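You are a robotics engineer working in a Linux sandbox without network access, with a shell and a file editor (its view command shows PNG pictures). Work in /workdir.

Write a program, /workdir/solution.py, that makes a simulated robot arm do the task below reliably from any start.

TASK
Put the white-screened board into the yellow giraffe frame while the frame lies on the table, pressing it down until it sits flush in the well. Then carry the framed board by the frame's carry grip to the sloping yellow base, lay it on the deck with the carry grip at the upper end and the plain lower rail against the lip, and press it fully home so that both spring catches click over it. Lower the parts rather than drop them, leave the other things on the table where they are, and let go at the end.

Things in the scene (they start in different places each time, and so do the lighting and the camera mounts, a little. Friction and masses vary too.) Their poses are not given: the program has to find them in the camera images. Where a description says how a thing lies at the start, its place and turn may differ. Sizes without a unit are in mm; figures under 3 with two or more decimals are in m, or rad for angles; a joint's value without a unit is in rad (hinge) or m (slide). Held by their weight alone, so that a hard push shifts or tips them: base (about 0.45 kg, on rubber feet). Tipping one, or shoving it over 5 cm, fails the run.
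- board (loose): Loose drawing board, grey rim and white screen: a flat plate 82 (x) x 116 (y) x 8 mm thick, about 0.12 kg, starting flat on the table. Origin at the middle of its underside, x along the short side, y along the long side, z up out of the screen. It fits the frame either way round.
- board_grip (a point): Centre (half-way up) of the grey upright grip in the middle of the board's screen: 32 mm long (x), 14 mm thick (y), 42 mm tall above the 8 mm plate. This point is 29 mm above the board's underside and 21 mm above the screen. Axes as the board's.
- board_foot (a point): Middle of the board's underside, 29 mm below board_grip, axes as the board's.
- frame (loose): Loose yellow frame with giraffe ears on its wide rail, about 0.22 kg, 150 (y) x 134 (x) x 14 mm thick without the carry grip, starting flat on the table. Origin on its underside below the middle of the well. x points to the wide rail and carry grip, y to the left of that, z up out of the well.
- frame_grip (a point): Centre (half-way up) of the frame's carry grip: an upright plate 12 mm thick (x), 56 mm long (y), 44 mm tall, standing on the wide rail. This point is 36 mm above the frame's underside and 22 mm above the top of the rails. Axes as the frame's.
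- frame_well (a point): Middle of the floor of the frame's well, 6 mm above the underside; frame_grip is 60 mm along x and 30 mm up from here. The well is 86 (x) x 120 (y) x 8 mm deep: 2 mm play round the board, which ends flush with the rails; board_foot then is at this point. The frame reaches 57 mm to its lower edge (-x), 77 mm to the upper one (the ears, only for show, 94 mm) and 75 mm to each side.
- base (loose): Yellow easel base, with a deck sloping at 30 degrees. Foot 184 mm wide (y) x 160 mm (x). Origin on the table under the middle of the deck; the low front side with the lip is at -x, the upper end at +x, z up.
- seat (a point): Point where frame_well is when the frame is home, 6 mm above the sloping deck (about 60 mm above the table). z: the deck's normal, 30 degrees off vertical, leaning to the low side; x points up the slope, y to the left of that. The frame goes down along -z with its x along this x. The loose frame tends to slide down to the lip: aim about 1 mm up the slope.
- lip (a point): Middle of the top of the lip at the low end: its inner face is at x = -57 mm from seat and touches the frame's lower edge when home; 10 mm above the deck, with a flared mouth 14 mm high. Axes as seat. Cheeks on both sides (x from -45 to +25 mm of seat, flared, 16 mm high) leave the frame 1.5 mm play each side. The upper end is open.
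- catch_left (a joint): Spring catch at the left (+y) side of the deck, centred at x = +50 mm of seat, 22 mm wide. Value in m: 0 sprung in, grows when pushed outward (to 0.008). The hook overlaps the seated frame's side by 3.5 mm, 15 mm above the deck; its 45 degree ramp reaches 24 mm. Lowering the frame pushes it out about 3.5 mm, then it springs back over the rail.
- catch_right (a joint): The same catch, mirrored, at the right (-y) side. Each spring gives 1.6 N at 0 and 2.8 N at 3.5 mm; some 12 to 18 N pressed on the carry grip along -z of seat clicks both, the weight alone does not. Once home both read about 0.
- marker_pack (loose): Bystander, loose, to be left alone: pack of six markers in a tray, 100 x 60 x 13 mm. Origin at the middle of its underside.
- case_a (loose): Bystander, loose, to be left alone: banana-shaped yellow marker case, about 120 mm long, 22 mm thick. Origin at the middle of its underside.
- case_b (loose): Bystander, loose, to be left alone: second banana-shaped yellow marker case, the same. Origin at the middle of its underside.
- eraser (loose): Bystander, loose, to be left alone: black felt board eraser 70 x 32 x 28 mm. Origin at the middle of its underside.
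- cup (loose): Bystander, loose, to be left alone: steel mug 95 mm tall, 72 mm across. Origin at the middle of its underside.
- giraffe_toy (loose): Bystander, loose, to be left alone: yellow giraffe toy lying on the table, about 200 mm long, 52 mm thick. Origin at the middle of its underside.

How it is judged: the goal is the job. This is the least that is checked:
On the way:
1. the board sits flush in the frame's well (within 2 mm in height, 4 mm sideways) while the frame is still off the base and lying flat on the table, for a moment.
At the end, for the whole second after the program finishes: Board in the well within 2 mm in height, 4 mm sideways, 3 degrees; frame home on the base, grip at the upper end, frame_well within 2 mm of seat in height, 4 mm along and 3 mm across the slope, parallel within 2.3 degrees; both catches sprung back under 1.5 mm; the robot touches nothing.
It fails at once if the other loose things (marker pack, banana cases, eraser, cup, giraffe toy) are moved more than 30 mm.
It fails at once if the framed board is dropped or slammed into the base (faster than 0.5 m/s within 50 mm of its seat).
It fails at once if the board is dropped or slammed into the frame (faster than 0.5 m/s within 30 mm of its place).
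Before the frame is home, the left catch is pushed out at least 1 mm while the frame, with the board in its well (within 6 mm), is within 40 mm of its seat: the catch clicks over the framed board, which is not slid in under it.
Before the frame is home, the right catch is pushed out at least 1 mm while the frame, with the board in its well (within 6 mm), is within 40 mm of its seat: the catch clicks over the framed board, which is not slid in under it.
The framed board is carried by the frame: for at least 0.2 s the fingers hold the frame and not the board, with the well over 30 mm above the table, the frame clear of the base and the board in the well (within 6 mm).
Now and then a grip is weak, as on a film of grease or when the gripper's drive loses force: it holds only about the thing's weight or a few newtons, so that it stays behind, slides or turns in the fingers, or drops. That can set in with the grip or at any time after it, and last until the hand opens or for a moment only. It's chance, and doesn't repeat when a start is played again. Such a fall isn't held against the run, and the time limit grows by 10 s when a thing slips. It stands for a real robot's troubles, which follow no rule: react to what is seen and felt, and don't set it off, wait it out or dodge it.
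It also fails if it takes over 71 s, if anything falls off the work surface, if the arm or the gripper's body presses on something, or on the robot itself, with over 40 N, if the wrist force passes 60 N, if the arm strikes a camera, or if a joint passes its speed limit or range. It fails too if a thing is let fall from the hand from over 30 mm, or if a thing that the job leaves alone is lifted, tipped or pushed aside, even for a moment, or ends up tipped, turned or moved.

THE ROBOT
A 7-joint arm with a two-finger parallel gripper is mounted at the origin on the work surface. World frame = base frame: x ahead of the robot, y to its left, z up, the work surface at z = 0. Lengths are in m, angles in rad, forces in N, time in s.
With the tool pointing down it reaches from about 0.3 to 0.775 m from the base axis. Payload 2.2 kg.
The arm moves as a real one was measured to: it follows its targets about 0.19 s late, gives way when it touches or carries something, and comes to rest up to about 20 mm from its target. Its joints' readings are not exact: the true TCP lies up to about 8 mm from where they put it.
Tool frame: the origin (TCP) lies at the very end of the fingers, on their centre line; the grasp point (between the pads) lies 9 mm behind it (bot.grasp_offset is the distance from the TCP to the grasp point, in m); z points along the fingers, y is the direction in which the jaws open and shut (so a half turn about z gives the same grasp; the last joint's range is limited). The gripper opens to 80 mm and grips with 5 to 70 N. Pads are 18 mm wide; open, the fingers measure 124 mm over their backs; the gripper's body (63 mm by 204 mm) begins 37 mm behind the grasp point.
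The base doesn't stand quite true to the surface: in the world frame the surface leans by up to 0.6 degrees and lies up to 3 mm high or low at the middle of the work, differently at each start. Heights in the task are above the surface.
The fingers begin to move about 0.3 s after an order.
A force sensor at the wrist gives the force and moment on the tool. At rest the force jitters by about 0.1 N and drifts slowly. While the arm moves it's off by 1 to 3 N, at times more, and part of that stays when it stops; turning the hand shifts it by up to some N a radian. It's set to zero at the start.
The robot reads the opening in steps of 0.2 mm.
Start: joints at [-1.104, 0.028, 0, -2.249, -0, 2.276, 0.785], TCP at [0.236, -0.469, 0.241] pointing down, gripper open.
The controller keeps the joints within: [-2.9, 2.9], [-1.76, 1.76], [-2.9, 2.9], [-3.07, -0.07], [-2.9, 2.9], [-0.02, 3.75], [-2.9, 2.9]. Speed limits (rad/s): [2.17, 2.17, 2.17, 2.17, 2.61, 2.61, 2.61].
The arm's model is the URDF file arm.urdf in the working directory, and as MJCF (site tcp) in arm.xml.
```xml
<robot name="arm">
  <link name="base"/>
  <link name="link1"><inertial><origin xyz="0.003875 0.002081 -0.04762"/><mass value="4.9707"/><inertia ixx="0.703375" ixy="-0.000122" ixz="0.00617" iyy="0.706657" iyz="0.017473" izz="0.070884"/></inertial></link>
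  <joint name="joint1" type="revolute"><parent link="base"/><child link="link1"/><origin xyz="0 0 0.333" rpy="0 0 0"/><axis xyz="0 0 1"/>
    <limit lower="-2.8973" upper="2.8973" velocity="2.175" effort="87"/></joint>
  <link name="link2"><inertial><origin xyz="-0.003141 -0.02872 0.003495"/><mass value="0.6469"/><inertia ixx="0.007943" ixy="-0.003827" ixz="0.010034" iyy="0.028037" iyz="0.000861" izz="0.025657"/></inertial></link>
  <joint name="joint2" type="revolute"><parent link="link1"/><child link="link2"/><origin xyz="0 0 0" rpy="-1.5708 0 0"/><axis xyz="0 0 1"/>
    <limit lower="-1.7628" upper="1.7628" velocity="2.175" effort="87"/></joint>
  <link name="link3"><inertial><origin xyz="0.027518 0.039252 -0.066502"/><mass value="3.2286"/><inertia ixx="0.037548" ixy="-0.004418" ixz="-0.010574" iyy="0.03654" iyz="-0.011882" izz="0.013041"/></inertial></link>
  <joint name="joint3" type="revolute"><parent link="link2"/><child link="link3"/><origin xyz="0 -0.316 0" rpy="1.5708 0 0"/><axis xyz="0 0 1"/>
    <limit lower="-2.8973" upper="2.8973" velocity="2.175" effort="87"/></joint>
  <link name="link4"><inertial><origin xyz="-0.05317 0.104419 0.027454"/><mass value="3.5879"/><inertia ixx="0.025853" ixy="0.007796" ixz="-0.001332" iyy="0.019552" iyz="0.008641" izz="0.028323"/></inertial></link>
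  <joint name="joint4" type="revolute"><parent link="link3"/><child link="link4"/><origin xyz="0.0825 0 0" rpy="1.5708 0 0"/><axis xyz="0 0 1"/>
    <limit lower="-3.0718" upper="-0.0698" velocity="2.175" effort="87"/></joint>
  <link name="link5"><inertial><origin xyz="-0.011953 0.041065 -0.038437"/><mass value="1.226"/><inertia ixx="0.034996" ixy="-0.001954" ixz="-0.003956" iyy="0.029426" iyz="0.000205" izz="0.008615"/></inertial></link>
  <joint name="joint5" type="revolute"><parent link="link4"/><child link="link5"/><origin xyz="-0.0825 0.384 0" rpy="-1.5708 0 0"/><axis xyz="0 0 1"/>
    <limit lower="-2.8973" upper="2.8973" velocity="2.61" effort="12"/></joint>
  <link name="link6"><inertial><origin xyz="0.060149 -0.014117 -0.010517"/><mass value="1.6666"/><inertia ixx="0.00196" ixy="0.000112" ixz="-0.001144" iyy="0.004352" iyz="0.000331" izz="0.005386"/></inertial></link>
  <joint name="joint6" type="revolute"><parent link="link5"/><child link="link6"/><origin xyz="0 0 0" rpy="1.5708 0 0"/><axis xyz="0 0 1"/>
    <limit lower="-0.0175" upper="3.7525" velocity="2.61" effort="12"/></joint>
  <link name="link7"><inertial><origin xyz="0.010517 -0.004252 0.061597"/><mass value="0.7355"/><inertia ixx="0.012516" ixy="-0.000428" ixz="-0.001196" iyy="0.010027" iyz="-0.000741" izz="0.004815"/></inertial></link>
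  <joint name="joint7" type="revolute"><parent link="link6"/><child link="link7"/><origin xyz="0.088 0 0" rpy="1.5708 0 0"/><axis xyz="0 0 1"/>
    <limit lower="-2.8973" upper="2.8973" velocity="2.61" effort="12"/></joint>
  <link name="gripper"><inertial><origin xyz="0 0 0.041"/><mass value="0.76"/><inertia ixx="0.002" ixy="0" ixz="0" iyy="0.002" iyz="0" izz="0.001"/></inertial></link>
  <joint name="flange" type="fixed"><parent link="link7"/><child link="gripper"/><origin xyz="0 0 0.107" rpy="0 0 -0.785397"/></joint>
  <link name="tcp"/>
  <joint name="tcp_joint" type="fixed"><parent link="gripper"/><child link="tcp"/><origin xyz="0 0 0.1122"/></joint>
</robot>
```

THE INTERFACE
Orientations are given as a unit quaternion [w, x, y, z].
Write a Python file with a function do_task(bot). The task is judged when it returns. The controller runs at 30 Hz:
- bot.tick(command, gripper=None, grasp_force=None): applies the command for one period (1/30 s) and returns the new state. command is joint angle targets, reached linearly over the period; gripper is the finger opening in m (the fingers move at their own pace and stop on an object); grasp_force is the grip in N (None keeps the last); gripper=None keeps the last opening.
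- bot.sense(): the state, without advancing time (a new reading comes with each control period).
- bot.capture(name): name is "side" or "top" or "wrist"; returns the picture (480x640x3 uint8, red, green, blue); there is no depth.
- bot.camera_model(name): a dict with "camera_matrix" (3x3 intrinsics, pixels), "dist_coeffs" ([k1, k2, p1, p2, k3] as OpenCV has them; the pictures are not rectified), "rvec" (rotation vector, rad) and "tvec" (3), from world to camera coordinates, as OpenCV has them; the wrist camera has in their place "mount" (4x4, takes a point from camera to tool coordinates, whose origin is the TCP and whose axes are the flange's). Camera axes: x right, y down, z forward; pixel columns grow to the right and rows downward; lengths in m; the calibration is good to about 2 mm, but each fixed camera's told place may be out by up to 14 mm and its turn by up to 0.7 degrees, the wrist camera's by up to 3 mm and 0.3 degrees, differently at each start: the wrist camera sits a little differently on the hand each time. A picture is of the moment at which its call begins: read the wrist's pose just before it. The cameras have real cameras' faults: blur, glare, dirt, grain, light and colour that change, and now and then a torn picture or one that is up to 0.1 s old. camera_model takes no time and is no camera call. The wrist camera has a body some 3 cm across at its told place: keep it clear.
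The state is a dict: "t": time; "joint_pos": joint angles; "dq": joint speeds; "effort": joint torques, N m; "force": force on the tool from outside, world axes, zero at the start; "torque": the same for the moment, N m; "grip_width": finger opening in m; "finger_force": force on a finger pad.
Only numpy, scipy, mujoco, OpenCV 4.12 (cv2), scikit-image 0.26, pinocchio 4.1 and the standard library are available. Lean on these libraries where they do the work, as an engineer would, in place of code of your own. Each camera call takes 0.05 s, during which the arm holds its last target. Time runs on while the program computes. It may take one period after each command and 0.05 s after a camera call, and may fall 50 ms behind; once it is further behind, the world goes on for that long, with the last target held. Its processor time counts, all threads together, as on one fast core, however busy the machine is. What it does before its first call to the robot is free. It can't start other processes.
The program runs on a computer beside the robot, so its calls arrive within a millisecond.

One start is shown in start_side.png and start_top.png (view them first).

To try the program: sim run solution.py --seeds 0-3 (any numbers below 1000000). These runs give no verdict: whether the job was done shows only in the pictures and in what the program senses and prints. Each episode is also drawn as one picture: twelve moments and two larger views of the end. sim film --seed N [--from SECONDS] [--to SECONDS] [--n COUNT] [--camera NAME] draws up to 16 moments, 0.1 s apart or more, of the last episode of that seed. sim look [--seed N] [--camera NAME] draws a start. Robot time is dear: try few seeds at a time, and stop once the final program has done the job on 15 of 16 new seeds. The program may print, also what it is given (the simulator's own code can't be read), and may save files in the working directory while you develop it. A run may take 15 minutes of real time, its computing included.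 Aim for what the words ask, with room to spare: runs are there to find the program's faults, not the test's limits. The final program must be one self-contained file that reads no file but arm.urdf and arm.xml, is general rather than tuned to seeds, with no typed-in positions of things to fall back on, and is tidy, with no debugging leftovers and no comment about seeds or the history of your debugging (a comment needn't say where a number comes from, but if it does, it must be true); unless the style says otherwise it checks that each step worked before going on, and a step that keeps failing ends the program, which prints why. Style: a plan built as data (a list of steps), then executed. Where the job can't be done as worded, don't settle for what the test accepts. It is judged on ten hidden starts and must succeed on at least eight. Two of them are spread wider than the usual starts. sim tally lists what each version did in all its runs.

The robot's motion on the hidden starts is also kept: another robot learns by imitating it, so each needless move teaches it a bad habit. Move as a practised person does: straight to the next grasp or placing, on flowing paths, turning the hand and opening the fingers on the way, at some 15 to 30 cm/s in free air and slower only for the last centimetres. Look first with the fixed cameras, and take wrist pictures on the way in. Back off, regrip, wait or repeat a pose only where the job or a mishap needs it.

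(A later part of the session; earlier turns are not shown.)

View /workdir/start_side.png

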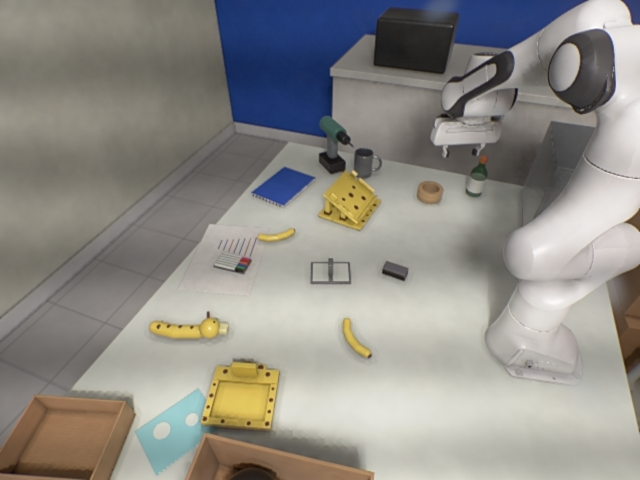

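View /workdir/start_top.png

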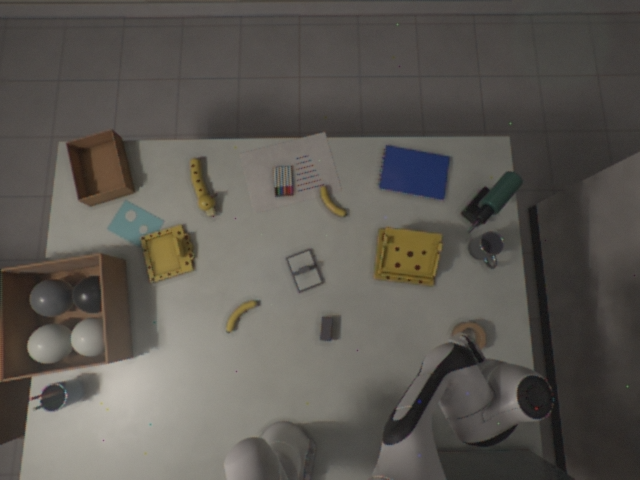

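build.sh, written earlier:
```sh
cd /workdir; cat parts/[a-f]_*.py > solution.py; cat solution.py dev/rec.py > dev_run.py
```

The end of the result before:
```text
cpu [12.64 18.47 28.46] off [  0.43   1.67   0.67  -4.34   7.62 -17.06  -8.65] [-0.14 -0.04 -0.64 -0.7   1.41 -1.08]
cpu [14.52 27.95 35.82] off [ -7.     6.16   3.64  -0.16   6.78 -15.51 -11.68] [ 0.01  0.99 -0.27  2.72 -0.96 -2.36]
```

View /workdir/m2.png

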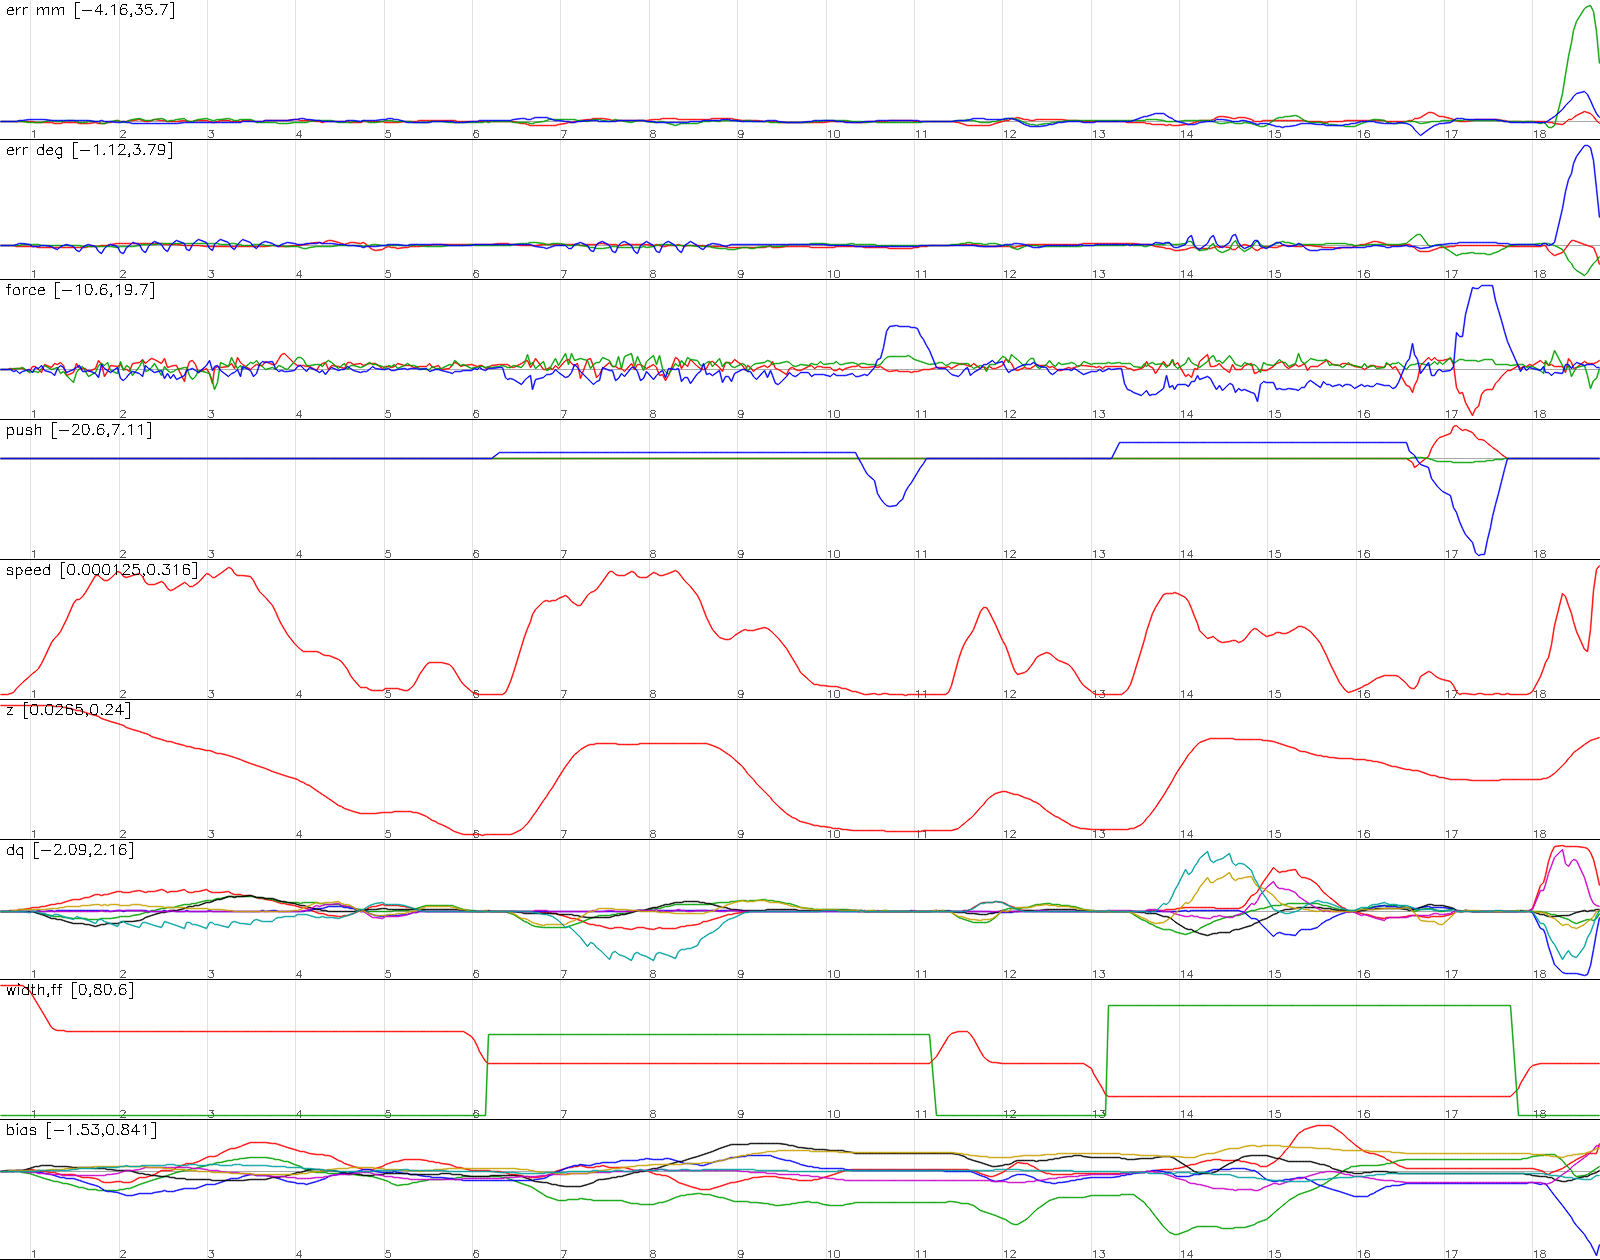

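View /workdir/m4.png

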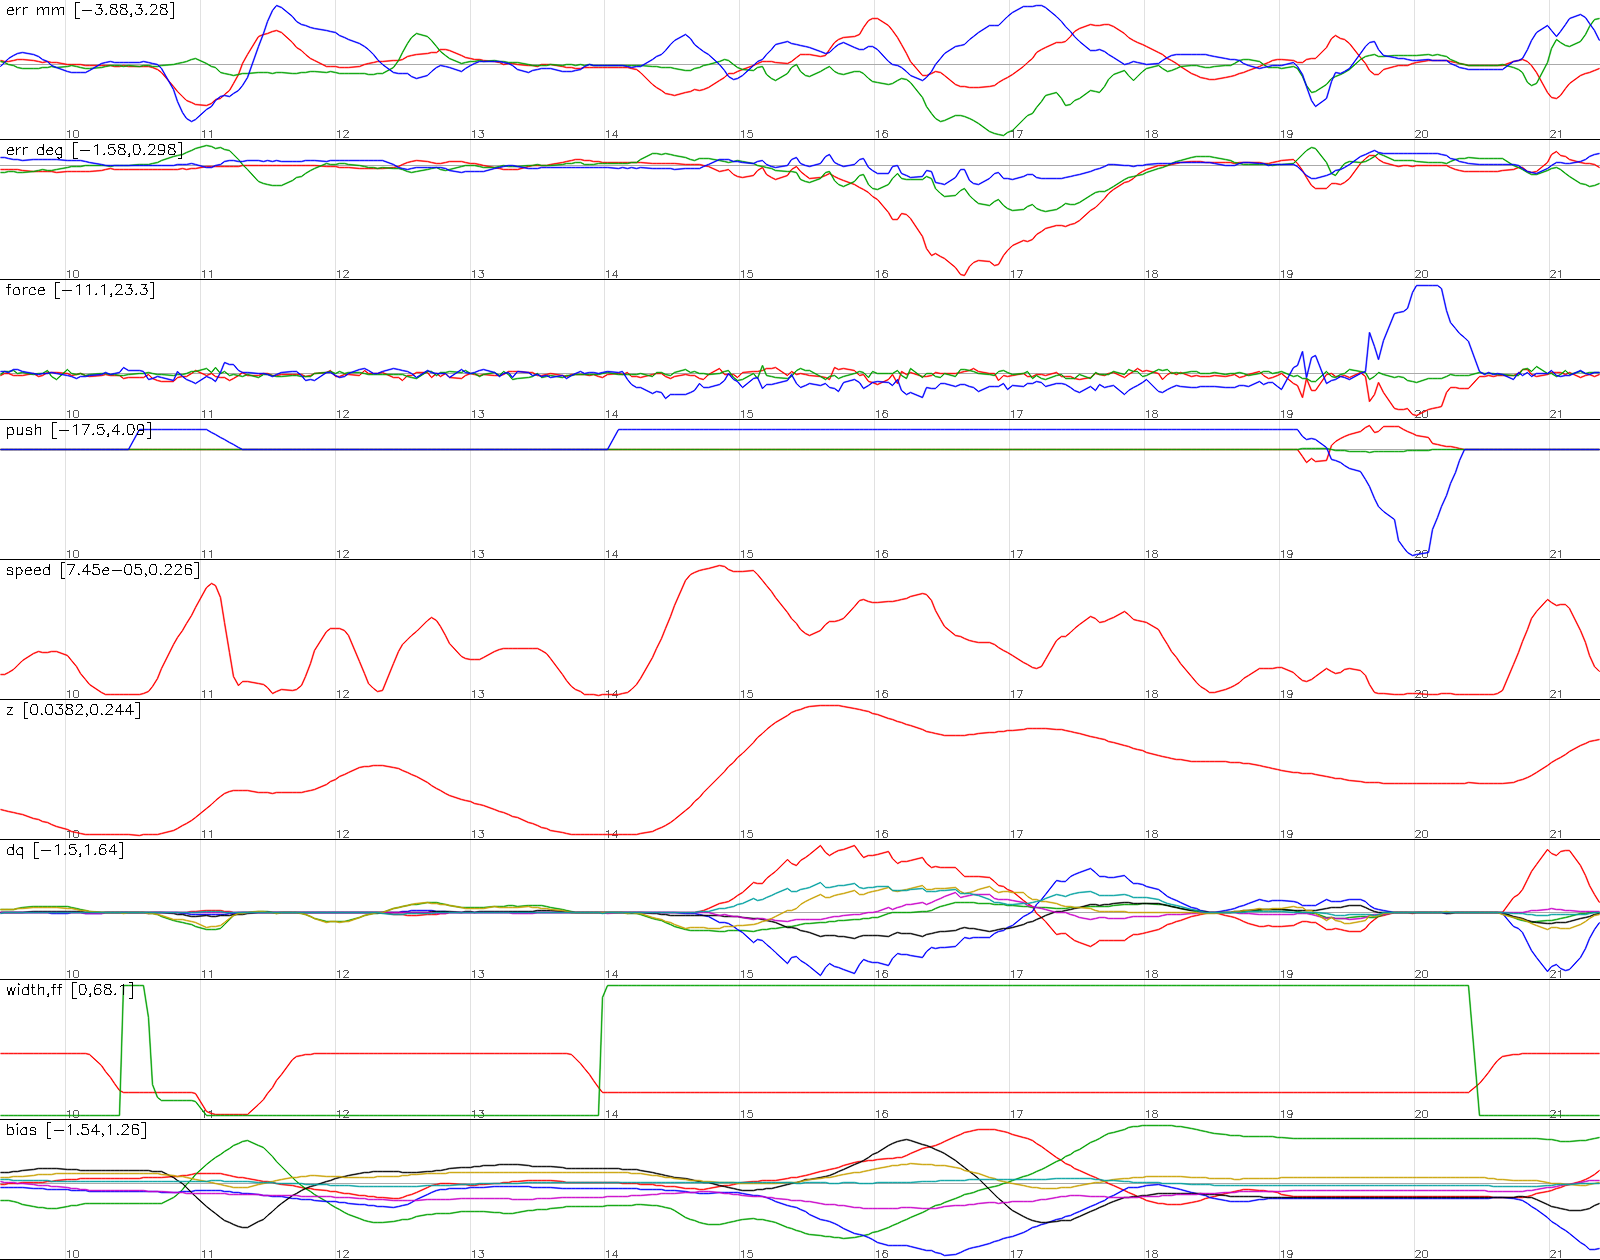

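```bash
cd /workdir && wc -l parts/*.py && cat parts/a_head.py parts/c_arm.py
```

```bash
cd /workdir && cat parts/e_job.py parts/f_plan.py
```

```bash
cd /workdir && cat parts/b_vision.py parts/d_world.py
```

```bash
cd /workdir && cat dev/rec.py dev/show.py dev/build.sh dev/t_path.py; sim tally
```

```text
   78 parts/a_head.py
  314 parts/b_vision.py
  198 parts/c_arm.py
  180 parts/d_world.py
  456 parts/e_job.py
   71 parts/f_plan.py
 1297 total
"""Put the drawing board into the giraffe frame, then click the frame onto the easel base.

The fixed cameras find the three parts roughly.  Wrist pictures taken on the way then refine
their poses, the pose of the part in the hand and the arm's own calibration in one Kalman
filter, and the motion is steered onto the latest estimate.  The job itself is PLAN, at the
end of the file.  Lengths are in m and angles in rad, except where MM or DEG is written.
"""
import itertools
import os
from dataclasses import dataclass
from typing import NamedTuple

import cv2
import mujoco
import numpy as np
from scipy.spatial.transform import Rotation

cv2.setNumThreads(1)
MM = 1e-3
DEG = np.pi / 180
PERIOD = 1 / 30


# ---------------------------------------------------------------- rigid transforms

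def rot(vector):
    return cv2.Rodrigues(np.asarray(vector, float))[0]


def rotvec(matrix):
    return Rotation.from_matrix(matrix[:3, :3]).as_rotvec()


def pose(position=(0, 0, 0), turn=(0, 0, 0)):
    T = np.eye(4)
    T[:3, :3], T[:3, 3] = rot(turn), position
    return T


def inv(T):
    out = np.eye(4)
    out[:3, :3], out[:3, 3] = T[:3, :3].T, -T[:3, 3] @ T[:3, :3]
    return out


def apply(T, points):
    return points @ T[:3, :3].T + T[:3, 3]


def nudged(T, delta):
    """T shifted by delta[:3] and turned about its own origin by delta[3:], in outer axes."""
    out = T.copy()
    out[:3, 3] += delta[:3]
    out[:3, :3] = rot(delta[3:]) @ T[:3, :3]
    return out


def difference(A, B):
    """The delta for which nudged(B, delta) is A."""
    return np.r_[A[:3, 3] - B[:3, 3], rotvec(A[:3, :3] @ B[:3, :3].T)]


def carried(R, lever):
    """Matrix that takes a delta in axes R to outer axes, at a point `lever` farther on."""
    A = np.zeros((6, 6))
    A[:3, :3] = A[3:, 3:] = R
    A[:3, 3:] = np.cross(R.T, lever).T
    return A


def yaw_of(T):
    return np.arctan2(T[1, 0], T[0, 0])


def unit(vectors):
    return vectors / (np.linalg.norm(vectors, axis=-1, keepdims=True) + 1e-12)


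# ---------------------------------------------------------------- arm kinematics

class Kinematics:
    LOW = np.array([-2.9, -1.76, -2.9, -3.07, -2.9, -0.02, -2.9]) + 0.06
    HIGH = np.array([2.9, 1.76, 2.9, -0.07, 2.9, 3.75, 2.9]) - 0.06
    SPEED = np.array([2.17] * 4 + [2.61] * 3)
    POSTURE = np.array([0, 0, 0.5, 0, 1.2, 0, 0])       # weights for keeping joints near zero

    def __init__(self):
        here = os.path.dirname(os.path.abspath(globals().get("__file__", "solution.py")))
        path = "arm.xml" if os.path.exists("arm.xml") else os.path.join(here, "arm.xml")
        self.model = mujoco.MjModel.from_xml_path(path)
        self.data = mujoco.MjData(self.model)

    def forward(self, q):
        """The tool's pose and Jacobian."""
        self.data.qpos[:] = q
        mujoco.mj_kinematics(self.model, self.data)
        mujoco.mj_comPos(self.model, self.data)
        T, J = np.eye(4), np.zeros((6, 7))
        T[:3, :3], T[:3, 3] = self.data.site_xmat[0].reshape(3, 3), self.data.site_xpos[0]
        mujoco.mj_jacSite(self.model, self.data, J[:3], J[3:], 0)
        return T, J

    def inertia(self, q):
        self.forward(q)
        mujoco.mj_makeM(self.model, self.data)
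        columns = np.zeros((7, 7))
        for column, axis in zip(columns, np.eye(7)):
            mujoco.mj_mulM(self.model, self.data, column, axis)
        return columns

    def inverse(self, T, q, posture=0.0, damping=1e-7, rounds=10):
        """Joint angles for the pose T, near q; with `posture`, plain ones well off the limits."""
        system = np.diag(np.r_[np.zeros(7), np.full(6, -damping)])
        for _ in range(rounds):
            now, J = self.forward(q)
            beyond = q - np.clip(q, self.LOW + 0.25, self.HIGH - 0.25)
            system[:7, :7] = np.diag(posture * self.POSTURE + 0.3 + 40 * np.abs(beyond))
            system[7:, :7], system[:7, 7:] = J, J.T
            pull = -posture * (self.POSTURE * q + 20 * beyond * np.abs(beyond))
            step = np.linalg.solve(system, np.r_[pull, difference(T, now)])[:7]
            q = q + step * min(1, 0.3 / max(np.abs(step).max(), 1e-9))
            if np.abs(step).max() < 1e-4:
                break
        return q

    def shifted(self, q, shift, posture=0.0):
        """Joint angles that move the tool from q by `shift` without turning it."""
        return self.inverse(pose(shift) @ self.forward(q)[0], q, posture, damping=1e-3, rounds=6)

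    def reach(self, T):
        """Good joint angles for the pose T, or None if it is out of reach."""
        bearing = np.arctan2(T[1, 3], T[0, 3])
        wrist = (bearing + np.pi / 4 - yaw_of(T) + np.pi) % (2 * np.pi) - np.pi
        sideways = T[:2, 2] @ (-np.sin(bearing), np.cos(bearing))
        q = np.array([bearing - 1.5 * sideways, 0.5, 1.5 * sideways, -2.2, 0, 2.7, wrist])
        q = self.inverse(T, q, posture=1.0, rounds=14)
        if abs(q[6]) > np.pi:
            q[6] -= 2 * np.pi * np.sign(q[6])
            q = self.inverse(T, q, posture=1.0)
        q = self.inverse(T, q)
        exact = np.abs(difference(T, self.forward(q)[0])).max() < MM
        return q if exact and np.all((q > self.LOW + 0.02) & (q < self.HIGH - 0.02)) else None

    def bow(self, a, b):
        """What to add half way from the angles a to b so that the tool moves in a straight line."""
        middle = (a + b) / 2
        A, B, T = (self.forward(q)[0] for q in (a, b, middle))
        if np.abs(b - a).max() < 1:
            T = nudged(A, difference(B, A) / 2)
        T[:3, 3] = (A + B)[:3, 3] / 2
        return self.inverse(T, middle, damping=1e-3, rounds=4) - middle

    def move_time(self, a, b):
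        """Seconds for a brisk stroke between two sets of joint angles."""
        length = np.linalg.norm((self.forward(b)[0] - self.forward(a)[0])[:3, 3])
        return 0.25 + max(length / 0.205, np.max(np.abs(b - a) / self.SPEED) / 0.46, 0.4)


def ease(u, ramp=0.4):
    """Goes from 0 to 1 with raised-cosine speed ramps around a stretch at constant speed."""
    def rise(v):
        v = np.clip(v, 0, ramp)
        return (v - np.sin(np.pi * v / ramp) * ramp / np.pi) / 2
    return (rise(u) + np.clip(u - ramp, 0, 1 - 2 * ramp) + ramp / 2 - rise(1 - u)) / (1 - ramp)


class Stroke(NamedTuple):
    change: np.ndarray          # of the joint angles
    bow: np.ndarray             # extra change at half way, gone again at the end
    start: float
    duration: float


class Path:
    """Joint angles as a sum of overlapping smooth strokes: corners and corrections blend in."""

    def __init__(self, origin, strokes=()):
        self.origin, self.strokes = origin, list(strokes)

    def add(self, change, start, duration, bow=np.zeros(7)):
        self.strokes.append(Stroke(change, bow, start, duration))

    def at(self, times):
        times = np.asarray(times, float)[..., None]
        if not self.strokes:
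            return self.origin + 0 * times
        changes, bows, starts, durations = (np.array(column) for column in zip(*self.strokes))
        done = ease((times - starts) / durations)
        return self.origin + done @ changes + 4 * done * (1 - done) @ bows

    def forget(self, time):
        self.origin = self.origin + sum(s.change for s in self.strokes if s.start + s.duration < time)
        self.strokes = [s for s in self.strokes if s.start + s.duration >= time]

    @property
    def goal(self):
        return self.origin + sum(s.change for s in self.strokes)

    @property
    def end(self):
        return max((s.start + s.duration for s in self.strokes), default=0.0)


# ---------------------------------------------------------------- making the soft arm follow a path

class Arm:
    """Works out the joint torques that the path needs and asks for them as target offsets.

    The servo's spring, damper, delay and friction below were fitted to a log of the arm.
    """
    JOINT_SPRING = np.diag([40, 30, 50, 25, 35, 25, 10.0])
    FLANGE_SPRING = np.diag([400] * 3 + [15.0] * 3)
    JOINT_DAMPER = np.diag([4, 6, 5, 5, 3, 2, 1.0])
    FLANGE_DAMPER = np.diag([37] * 3 + [2.0] * 3)
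    FRICTION = np.array([0.93, 1.12, 0.68, 0.85, 0.76, 0.7, 0.53])
    SAG = np.array([-0.3, -1.5, 0.3, 0.75, 0, 0, 0])
    DELAY = 0.077
    GAIN, BRAKE = 0.6, 0.35             # extra spring and damper, as shares of the servo's
    LEARN = 3.2                         # 1/s, for the steady torque error
    CREEP, NUDGE = 0.003, 2.6           # rad/s at which friction counts fully; rad/s asked per rad missed

    def __init__(self, bot, kinematics):
        self.bot, self.kin = bot, kinematics
        self.state = bot.sense()
        self.path = Path(np.array(self.state["joint_pos"]))
        self.opening, self.grip_force = 0.08, 40.0
        self.yielding = False               # in contact: give way instead of chasing the path
        self.bias = np.zeros(7)             # learnt torque error
        self.push = np.zeros(3)             # force wanted at the tool, on top of the motion
        self.force = np.zeros(3)            # smoothed wrist force
        self.error = np.zeros(6)            # path minus tool

    @property
    def time(self):
        return self.state["t"]

    def sense(self):
        self.state = self.bot.sense()
        return self.state

    def halt(self):
        """Drop the rest of the path and come to a smooth stop."""
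        now, soon = self.path.at((self.time, self.time + 0.1))
        self.path = Path(now - (soon - now) * 1.5)
        self.path.add((soon - now) * 3, self.time - 0.25, 0.5)

    def tick(self, lead=0.0):
        """One control period; `lead` aims further ahead, for a target that will be held."""
        before = self.time
        state = self.sense()
        t, q, h = state["t"], state["joint_pos"], 0.04
        self.path.forget(t - 0.1)
        ahead = t + PERIOD + self.DELAY + lead
        earlier, wanted, q0, q1, q2 = np.clip(self.path.at((t - 0.01, t, ahead - h, ahead, ahead + h)),
                                              self.kin.LOW, self.kin.HIGH)
        speed, accel = (q2 - q0) / (2 * h), (q2 - 2 * q1 + q0) / h ** 2

        tool, J = self.kin.forward(q)
        flange = carried(np.eye(3), -0.1122 * tool[:3, 2]) @ J
        spring = self.JOINT_SPRING + flange.T @ self.FLANGE_SPRING @ flange
        damper = self.JOINT_DAMPER + flange.T @ self.FLANGE_DAMPER @ flange
        self.error = J @ (wanted - q)
        # Only a little of the error that leaves the tool in place is worth correcting.
        miss = np.linalg.pinv(J, 1e-2) @ self.error
        miss = (miss + 0.3 * (wanted - q - miss)) * (not self.yielding)
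        self.bias += self.LEARN * min(t - before + PERIOD, 0.1) * spring @ np.clip(miss, -0.01, 0.01)
        self.bias = np.clip(self.bias, -2.5 * self.FRICTION, 2.5 * self.FRICTION)
        torque = (self.kin.inertia(q) @ accel + damper @ speed + J[:3].T @ self.push + self.SAG + self.bias
                  + self.FRICTION * np.tanh((speed + self.NUDGE * miss) / self.CREEP)
                  + self.GAIN * spring @ miss
                  + self.BRAKE * damper @ ((wanted - earlier) / 0.01 - state["dq"]))
        target = np.clip(q1 + np.linalg.solve(spring, torque), self.kin.LOW - 0.05, self.kin.HIGH + 0.05)
        self.state = self.bot.tick(target, gripper=self.opening, grasp_force=self.grip_force)
        self.force += 0.4 * (self.state["force"] - self.force)
```

```text
# ---------------------------------------------------------------- choosing grasps and routes

class Mishap(Exception):
    """A step did not work."""


@dataclass
class Grasp:
    tool: np.ndarray            # the tool's pose in the part
    width: float                # of the grip between the pads
    penalty: float              # seconds that a plainer grasp is worth

    @property
    def opening(self):
        return self.width + 20 * MM


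def grasp(x, y, z, yaw, lean, width, penalty):
    """Pads centred at (x, y, z) mm in the part; the hand leans about the jaws' axis."""
    T = pose(np.array([x, y, z]) * MM, (0, 0, yaw * DEG)) @ pose(turn=(np.pi, 0, 0))
    return Grasp(T @ pose(turn=(0, lean * DEG, 0)) @ pose((0, 0, 9 * MM)), width * MM, penalty)


GRASPS = {
    BOARD: [grasp(0, 0, z, yaw, 0, 32 if yaw % 180 else 14, high + (2 if yaw % 180 else 0))
            for yaw in (0, 90, 180, 270) for z, high in ((32, 0), (41, 0.7))],
    FRAME: [grasp(60, y, z, yaw, lean, 12, high + abs(y) / 15 + abs(lean) / 12)
            for yaw in (90, 270) for y, lean in ((0, 0), (-14, 0), (14, 0), (0, -20), (0, 20))
            for z, high in ((40, 0), (48, 0.7))],
}
HOLDER = {BOARD: FRAME, FRAME: BASE}
FITS = {BOARD: [WELL, WELL @ pose(turn=(0, 0, np.pi))], FRAME: [HOME]}      # final poses in the holder
HULLS = {BOARD: BOARD.boxes[:2], FRAME: FRAME.boxes,
         BASE: [box((-66, 82), (-84, 84), (-45, 18), SEAT), box((-70, 92), (-92, 92), (0, 8))]}
UP = np.array([0, 0, 1.0])
SIDE_LIMIT = 0.45               # tall clutter stands along the table's sides
OVER_CLUTTER = 58 * MM          # clears the loose things that lie among the parts


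def hand_bulk(pitch):
    """Points on the underside of the gripper's body and of the wrist camera, in the tool frame."""
    return np.vstack([box((-32, 32), (-102, 102), (-46, -46)).lattice(pitch),
                      box((57, 93), (-24, 12), (-74, -74)).lattice(pitch)])


def clearance(points, boxes):
    return np.min([b.distance(points) for b in boxes], axis=0)


@dataclass
class Transfer:
    """One way of taking a part and putting it into its holder."""
    grasp: Grasp
    fit: np.ndarray
    start: np.ndarray           # joint angles at the grasp
    end: np.ndarray             # and at the placing
    cost: float


def run_in(part, final, option):
    """The last stroke before the part is lowered to its `final` pose.

    The frame hides the deck once it is over it, so it comes in from the side, camera first.
    """
    if part is BOARD:
        return final[:3, :3] @ (0, 0, -20 * MM)
    return final[:3, :3] @ (0, np.sign(option.tool[1, 0]) * 120 * MM, -15 * MM)


def transfers(kin, poses, part):
    """All feasible ways for one part, priced by time and by the room that the hand has."""
    boxes, bulk = [b.moved(poses[other]) for other in PARTS for b in other.boxes], hand_bulk(10 * MM)
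    ways = []
    for option, fit in itertools.product(GRASPS[part], FITS[part]):
        final = poses[HOLDER[part]] @ fit
        tools = poses[part] @ option.tool, final @ option.tool
        start, end = (kin.reach(T) for T in tools)
        if start is None or end is None:
            continue
        last = run_in(part, final, option)
        cost = option.penalty + kin.move_time(start, kin.shifted(end, -last, posture=1.0))
        if last[:2] @ (tools[1] - tools[0])[:2, 3] < -0.005:
            cost += 2           # it would have to pass the holder and come back
        for points in (apply(T, bulk) for T in tools):
            cost += max(0, 9 * MM - clearance(points, boxes).min()) / MM * 0.7
            cost += max(0, np.abs(points[:, 1]).max() - SIDE_LIMIT) / MM * 0.1
        ways.append(Transfer(option, fit, start, end, cost))
    if not ways:
        raise Mishap(f"no grasp of the {part.name} is within reach")
    return ways


ARCHES = sorted(itertools.product(np.arange(0.03, 0.27, 0.02), (0.7, 0.5, 0.3)),
                key=lambda arch: arch[0] - 0.15 * arch[1])      # (rise, overlap), best first


def route(kin, start, goal, leave, last, points, boxes):
    """Strokes of a low, round arch between two sets of joint angles that keeps `points` clear.

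    The tool sets off along `leave` and ends with the shift `last`; `points` are in the tool frame.
    """
    z_start, z_goal = (kin.forward(q)[0][2, 3] for q in (start, goal))
    legs, best = {}, (np.inf, None)
    for rise, overlap in ARCHES:
        height = min(z_start, z_goal) + rise
        up = max(height - z_start, 0) / leave[2]
        down = np.r_[last[:2], min(z_goal - height, last[2])]
        if rise not in legs:
            corners = start, kin.shifted(start, up * leave), kin.shifted(goal, -down, posture=1.0), goal
            legs[rise] = (kin.move_time(*corners[1:3]),
                          [(b - a, kin.bow(a, b)) for a, b in zip(corners, corners[1:])])
        t_up, t_over, t_down = 0.45 + up / 0.22, legs[rise][0], 0.7 + np.linalg.norm(down) / 0.2
        over_at = t_up * (1 - overlap) if up else 0.0
        timing = (0, t_up), (over_at, t_over), (over_at + max(t_over - 0.25 - 0.6 * overlap, 0.25), t_down)
        path = Path(start, [Stroke(*leg, *times) for leg, times in zip(legs[rise][1], timing)])
        angles = path.at(np.linspace(0, path.end, 40))
        tools = np.array([kin.forward(q)[0] for q in angles])
        swept = points @ tools[:, :3, :3].transpose(0, 2, 1) + tools[:, None, :3, 3]
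        aside = [np.hypot(*(swept - swept[k]).T[:2]).T for k in (0, -1)]
        floor = np.minimum(3 * np.minimum(*aside) - 15 * MM, OVER_CLUTTER)
        fault = np.square(np.maximum(floor - swept[..., 2], 0)).sum()
        fault += 0.1 * np.square(angles - np.clip(angles, kin.LOW - 0.03, kin.HIGH + 0.03)).sum()
        if fault < best[0]:
            room = clearance(swept.reshape(-1, 3), boxes).reshape(swept.shape[:2])
            needed = np.minimum(np.minimum(room[0] + 0.25 * aside[0], room[-1] + 0.12 * aside[1]), 22 * MM)
            fault += np.square(np.maximum(needed - 4 * MM - room, 0)).sum()
        best = min(best, (fault, path), key=lambda option: option[0])
        if fault == 0:
            break
    path = best[1]
    speeds = np.abs(np.diff(path.at(np.arange(0, path.end, PERIOD)), axis=0)) / PERIOD / kin.SPEED
    slower = max(1.0, speeds.max() / 0.7)
    return [s._replace(start=s.start * slower, duration=s.duration * slower) for s in path.strokes]


# ---------------------------------------------------------------- moving while watching

class Pilot:
    """Runs the arm and the wrist camera together, and raises a Mishap when something goes wrong."""

    def __init__(self, bot):
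        self.bot, self.kin = bot, Kinematics()
        self.arm = Arm(bot, self.kin)
        self.world = World(self.kin, bot.camera_model("wrist"))
        self.target = None          # function giving the wanted tool pose, followed while set
        self.hold = None
        self.guarded = True
        self.next_picture = 0.0

    @property
    def q(self):
        return self.arm.state["joint_pos"]

    def where(self, part):
        return self.world.where(part, self.q)

    def angles_for(self, T, near):
        """The joint readings at which the true tool is at T."""
        return self.kin.inverse(T, near + self.world.offsets) - self.world.offsets

    def steer(self):
        """Bend the path onto the latest estimate of the target."""
        path = self.arm.path
        change = self.angles_for(self.target(), path.goal) - path.goal
        path.add(change, self.arm.time + 0.1, 0.35 + np.abs(change).max() / 0.2)

    def advance(self):
        """One control period, with a wrist picture when one is due."""
        due = self.arm.time >= self.next_picture
        self.arm.tick(lead=0.025 if due else 0.0)
        if due:
            state = self.arm.sense()
            self.world.observe(self.bot.capture("wrist"), state)
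            self.next_picture = state["t"] + 0.19
        if self.guarded:
            self.check()
        if due and self.target:
            self.steer()

    def check(self):
        arm, hold = self.arm, self.hold
        if np.linalg.norm(arm.force) > (36 if arm.yielding else 14):
            raise Mishap("the hand ran into something")
        if hold is None:
            return
        if arm.state["grip_width"] < hold.width - 4 * MM:
            raise Mishap(f"the {hold.part.name} came out of the fingers")
        slip = difference(hold.tool, inv(self.world.poses[hold.part]))
        if not arm.yielding and (np.linalg.norm(slip[:3]) > 9 * MM or np.linalg.norm(slip[3:]) > 8 * DEG
                             or arm.state["grip_width"] > hold.width + 3 * MM
                             or min(self.world.missed[part] for part in self.world.held) >= 3):
            raise Mishap(f"the {hold.part.name} slipped in the fingers")

    def run(self, seconds, until=lambda: False):
        """Carry on for so long, or until the condition holds; says whether it did."""
        deadline = self.arm.time + seconds
        while self.arm.time < deadline:
            self.advance()
            if until():
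                return True
        return False

    def arch_to(self, goal, last):
        """Set off for the joint angles `goal`, over whatever is in the way."""
        arm, world = self.arm, self.world
        start = arm.path.goal
        points = [hand_bulk(24 * MM)] + [b.lattice(0.1) for b in hand_boxes(arm.opening)[1:]]
        if self.hold:
            part = self.hold.part
            points.append(apply(world.poses[part], part.boxes[0].lattice(30 * MM)))
        boxes = [b.moved(T) for part, T in world.poses.items() if part not in world.held
                 for b in HULLS[part]]
        leave = -world.tool(start)[:3, 2]
        if self.hold:
            leave = self.hold.origin[:3, 2]
        strokes = route(self.kin, start + world.offsets, goal + world.offsets, leave, last,
                        np.vstack(points), boxes)
        now = arm.sense()["t"] + 0.05
        arm.path.strokes += [s._replace(start=now + s.start) for s in strokes]

    def travel(self, target, near, last, axis, watched, tolerance):
        """Arch over to the target pose; returns, still moving, once lined up with it along `axis`."""
        arm, world = self.arm, self.world
        self.arch_to(self.angles_for(target(), near), last)
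        self.target, arrival = target, arm.path.end

        def lined_up():
            off = difference(target(), world.tool(self.q))
            aside = off[:3] - axis * (off[:3] @ axis)
            return (arm.time > arrival - 0.55 and world.doubt(watched, arm.state) < 2 * MM
                    and np.linalg.norm(aside) + 0.05 * np.linalg.norm(off[3:]) < tolerance)

        if not self.run(arrival - arm.time + 2, lined_up):
            raise Mishap(f"could not line up with the {watched.name}")

    def straight_to(self, goal, duration):
        path = self.arm.path
        path.add(goal - path.goal, self.arm.time + 0.1, duration, self.kin.bow(path.goal, goal))

    def glide(self, target, duration):
        """Go on in a straight line to a nearby target pose."""
        self.target = target
        self.straight_to(self.angles_for(target(), self.arm.path.goal), duration)

    def shift(self, change, duration):
        self.target = None
        self.straight_to(self.kin.shifted(self.arm.path.goal, change), duration)


# ---------------------------------------------------------------- the steps

@dataclass
class Hold:
    part: Shape
    width: float
    tool: np.ndarray            # the tool's pose in the part, as first seen
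    origin: np.ndarray          # where the part lay
    angles: np.ndarray          # and the arm's joints then


class Job(Pilot):
    way = None                  # the Transfer under way

    def misfit(self, part):
        """How the part lies relative to its final pose in its holder, in that pose's axes."""
        T = inv(self.where(HOLDER[part])) @ self.where(part)
        return min((difference(inv(fit) @ T, np.eye(4)) for fit in FITS[part]),
                   key=lambda delta: abs(delta[5]))

    def is_home(self, part):
        off = self.misfit(part)
        off[2] = max(off[2], 0)
        return bool(np.all(np.abs(off) < spread((4, 4, 2.2), 2.3)))

    def is_entered(self, part):
        """Whether the part lies within its holder's guides, so that it only needs pressing."""
        limits = spread((2, 2, 6), (6, 6, 2)) if part is BOARD else spread((6, 4, 20), (10, 12, 3))
        return bool(np.all(np.abs(self.misfit(part)) < limits))

    def placed(self, part, offset):
        """The target that puts the held part at `offset` from its final pose."""
        poses, inside = self.world.poses, self.way.fit @ offset
        return lambda: poses[HOLDER[part]] @ inside @ inv(poses[part])

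    def locate(self):
        """Find the three parts with the fixed cameras."""
        missing = list(PARTS)
        for camera in ("top", "top", "side"):
            view = View(self.bot.capture(camera), self.bot.camera_model(camera))
            matches = [(part, *match) for part in missing for match in find(view, part)[:1]]
            self.world.put_roughly({part: T for part, score, T in matches if score > 0.5})
            missing = [part for part in missing if part not in self.world.poses]
            if not missing:
                return
        raise Mishap("could not find the " + " or ".join(part.name for part in missing))

    def reach(self, part):
        """Choose a grasp, with the rest of the job in mind, and bring the open fingers around it."""
        world, kin, here = self.world, self.kin, self.arm.path.goal
        later = transfers(kin, world.poses, FRAME) if part is BOARD else []
        self.way = way = min(transfers(kin, world.poses, part), key=lambda w: (
            kin.move_time(here, w.start) + w.cost
            + min((kin.move_time(w.end, n.start) + n.cost for n in later), default=0)))
        self.arm.opening = way.grasp.opening

        def above(gap):
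            return lambda: world.poses[part] @ way.grasp.tool @ pose((0, 0, -gap))

        axis = above(0)()[:3, 2]
        self.travel(above(38 * MM), way.start, axis * 20 * MM, axis, part, 4 * MM)
        self.glide(above(0), 0.8)
        self.run(0.5)

    def grip(self, part, force):
        arm, world, width = self.arm, self.world, self.way.grasp.width
        arm.opening, arm.grip_force = 0.0, force
        self.run(0.3)
        self.target, self.next_picture, arm.yielding = None, np.inf, True
        firm = self.run(0.8, lambda: arm.state["finger_force"] > 0.7 * force)
        self.next_picture, arm.yielding = 0.0, False
        if not firm or abs(arm.state["grip_width"] - width) > 4 * MM:
            raise Mishap(f"no firm grip on the {part.name}")
        origin = world.poses[part]
        for taken in {part, BOARD}:
            world.take(taken, self.q)
        self.advance()
        self.hold = Hold(part, arm.state["grip_width"], inv(world.poses[part]), origin, self.q)

    def carry(self, part, mass, hover, tolerance):
        """Bring the part to `hover`, just above its place."""
        if self.is_entered(part):
            return
        self.arm.push = 9.8 * mass * UP
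        final = self.world.poses[HOLDER[part]] @ self.way.fit
        close = np.linalg.norm(self.misfit(part)[:2]) < 50 * MM
        last = -10 * MM * final[:3, 2] if close else run_in(part, final, self.way.grasp)
        self.travel(self.placed(part, hover), self.way.end, last, final[:3, 2], HOLDER[part], tolerance)

    def press(self, part, stops, force, downhill, unjam=None):
        """Lower the part through `stops` (offset, seconds) and lean on it until it is home.

        A share `downhill` of the force is added down the slope, into the lip, so that the base
        is pressed onto the table rather than along it.  A part that already lies deep in its
        holder goes to `unjam` instead of the first stops.
        """
        arm, world = self.arm, self.world
        slope, _, normal = (world.poses[HOLDER[part]] @ self.way.fit)[:3, :3].T
        weight, free = arm.push, arm.force.copy()
        stops = [unjam, stops[-1]] if unjam and self.misfit(part)[2] < 7 * MM else list(stops)
        lean = lag = pressed = 0.0
        due, deadline = arm.time, arm.time + sum(seconds for _, seconds in stops) + 2.5
        while pressed < 0.2:
            if stops and arm.time >= due and lag < 4 * MM:
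                offset, seconds = stops.pop(0)
                self.glide(self.placed(part, offset), seconds)
                due = arm.time + seconds - (0.35 if stops else 0.15)
            before, last = arm.time, not stops and arm.time > due
            if before > deadline:
                raise Mishap(f"the {part.name} did not go home")
            if arm.yielding:
                self.target = None
            self.advance()
            dt, felt, lag = arm.time - before, (arm.force - free) @ normal, -arm.error[:3] @ normal
            off = self.misfit(part)
            if felt > 3 or last:
                arm.yielding, world.touched = True, HOLDER[part]
            if arm.yielding:
                wanted = force * (1.05 if last else 1.2 if lag > 2 * MM else 0.3)
                lean = np.clip(lean + dt * np.clip(5 * (wanted - felt), -60, 35), 0, force + 8)
            sunk = (world.tool(arm.path.goal) - world.tool(self.q))[:3, 3] @ normal
            if last and sunk > 0.3 * MM:    # deeper than expected: the servo must not hold it back
                arm.path.add(self.kin.shifted(arm.path.goal, -sunk * normal) - arm.path.goal, arm.time, 0.2)
            along = downhill * np.clip(felt, 0, force) if arm.yielding and off[4] < 2 * DEG else 0.0
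            arm.push = weight - lean * normal - along * slope
            pressed = pressed + dt if last and felt > 0.85 * force and off[2] < 4 * MM else 0.0

    def release(self):
        """Ease off and open the fingers."""
        arm = self.arm
        self.hold, self.target, arm.opening = None, None, self.way.grasp.opening
        push = arm.push
        if arm.yielding:
            arm.path.add(self.q - arm.path.goal, arm.time, 0.35)
        for share in np.linspace(0.85, 0, 8):
            arm.push = share * push
            arm.tick()
        self.world.drop(self.q, spread(1.5, 0.7))
        if not self.run(1.0, lambda: arm.state["grip_width"] > self.way.grasp.width + 6 * MM):
            raise Mishap("the fingers did not open")
        arm.yielding, self.world.touched = False, None

    def withdraw(self):
        self.shift(-0.08 * self.world.tool(self.q)[:3, 2], 0.8)
        self.run(0.85)

    def confirm(self, parts):
        if not all(map(self.is_home, parts)):
            self.run(0.6, lambda: all(map(self.is_home, parts)))        # one picture may mislead
        for part in parts:
            print(f"{self.arm.time:.2f}", part.name, np.round(self.misfit(part) / spread(1, 1), 2), self.world.missed[part])  # DEV
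            if not self.is_home(part):
                raise Mishap(f"the {part.name} is not home in the {HOLDER[part].name}")

    # -- after a mishap

    def recover(self):
        """Get the hand empty and clear, and find out where the loose parts now lie."""
        arm, world = self.arm, self.world
        if self.way is None:
            return
        self.guarded, self.target, pressing = False, None, arm.yielding
        arm.halt()
        loose = set(world.held) or {part for part in (BOARD, FRAME) if world.missed[part]}
        if self.hold and not pressing and self.still_holding():
            self.set_down()
        if self.hold and not self.still_holding():
            world.let_fall(self.q)
        self.release()
        self.guarded = True
        self.shift(-np.clip(0.12 - world.tool(self.q)[2, 3], 0.04, 0.07) * world.tool(self.q)[:3, 2], 0.6)
        self.run(0.65)
        for part in (FRAME, BOARD):
            if part in loose and not (world.missed[part] == 0 and arm.time - world.seen[part] < 0.5):
                self.seek(part)

    def still_holding(self):
        return self.arm.state["grip_width"] > self.hold.width - 4 * MM

    def set_down(self):
        """Lower a part that is slipping: where it was taken from, which is known to be free."""
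        arm, hold, world = self.arm, self.hold, self.world
        origin = world.tool(hold.angles)
        if np.linalg.norm((world.tool(arm.path.goal) - origin)[:2, 3]) > 25 * MM:
            self.arch_to(self.kin.shifted(hold.angles, 35 * MM * UP), -10 * MM * UP)
            if self.run(arm.path.end - arm.time - 0.3, lambda: not self.still_holding()):
                arm.halt()
                return
        drop = max((world.tool(arm.path.goal) - origin)[2, 3], 0)
        self.shift(-drop * UP, 0.4 + drop / 0.07)
        self.run(arm.path.end - arm.time, lambda: arm.force[2] > 3 or not self.still_holding())
        arm.halt()

    def seek(self, part):
        """Find a part that has fallen: from here, or else with the arm out of the cameras' way."""
        for attempt in range(2):
            for camera in ("wrist", "top", "side"):
                state = self.arm.sense()
                if self.world.refind(part, self.bot.capture(camera), self.bot.camera_model(camera), state):
                    return
            if attempt == 0:
                x, y, z = self.world.tool(self.q)[:3, 3]
                self.shift(np.r_[np.array([x, y]) * (0.36 / np.hypot(x, y) - 1), max(0.28 - z, 0)], 1.4)
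                self.run(1.5)
        raise Mishap(f"the {part.name} cannot be found lying upright")


# ---------------------------------------------------------------- the plan

@dataclass
class Step:
    name: str
    action: object
    arguments: dict
    stage: Shape = None         # the part that this step helps to bring home


def raised(height, uphill=0.0, pitch=0.0):
    """An offset from a final pose, in mm; `pitch` degrees lift the frame's grip end further."""
    lower_edge = pose((-57 * MM, 0, 0))
    return lower_edge @ pose((uphill * MM, 0, height * MM), (0, -pitch * DEG, 0)) @ inv(lower_edge)


# The frame goes in with its lower edge leading, so that the edge is behind the lip by the time
# the catches resist, and is then swung flat about that edge.
PLAN = [
    Step("find the parts", Job.locate, {}),
    Step("reach for the board", Job.reach, dict(part=BOARD), BOARD),
    Step("grip the board", Job.grip, dict(part=BOARD, force=50), BOARD),
    Step("carry the board to the frame", Job.carry,
         dict(part=BOARD, mass=0.12, hover=raised(15), tolerance=1.4 * MM), BOARD),
    Step("press the board flush", Job.press,
         dict(part=BOARD, stops=[(raised(-0.3), 1.0)], force=7, downhill=0), BOARD),
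    Step("let go of the board", Job.release, {}, BOARD),
    Step("reach for the frame", Job.reach, dict(part=FRAME), FRAME),
    Step("check the board", Job.confirm, dict(parts=[BOARD]), FRAME),
    Step("grip the frame", Job.grip, dict(part=FRAME, force=68), FRAME),
    Step("carry the frame to the base", Job.carry,
         dict(part=FRAME, mass=0.34, hover=raised(29, 2.5, 5), tolerance=2.5 * MM), FRAME),
    Step("press the frame home", Job.press,
         dict(part=FRAME, stops=[(raised(1, 2.5, 5), 1.0), (raised(0, 0.5, -0.2), 0.6)], force=21,
              downhill=0.4, unjam=(raised(0.5, 4), 0.7)), FRAME),
    Step("let go of the frame", Job.release, {}, FRAME),
    Step("withdraw the hand", Job.withdraw, {}, FRAME),
    Step("check the result", Job.confirm, dict(parts=[FRAME, BOARD]), FRAME),
]
TRIES = 4


def resume_at(job):
    """Index of the step to go on from, judged by where the parts lie."""
    if len(job.world.poses) < len(PARTS):
        return 0
    stage = FRAME if job.is_home(BOARD) else BOARD
    return [step.stage for step in PLAN].index(stage)


def do_task(bot):
    job, failures, index = Job(bot), [0] * len(PLAN), 0
    while index < len(PLAN):
        step = PLAN[index]
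        try:
            print(f"{job.arm.time:.1f} {step.action.__name__}", end="; ")  # DEV
            step.action(job, **step.arguments)
            index += 1
        except Mishap as mishap:
            print(f"{job.arm.time:.1f} s, '{step.name}': {mishap}")
            failures[index] += 1
            try:
                job.recover()
            except Mishap as stuck:
                print(f"Stopping: {stuck}")
                return
            if failures[index] >= TRIES:
                print(f"Stopping: '{step.name}' failed {TRIES} times")
                return
            index = resume_at(job)
    print(f"Done after {job.arm.time:.1f} s")
```

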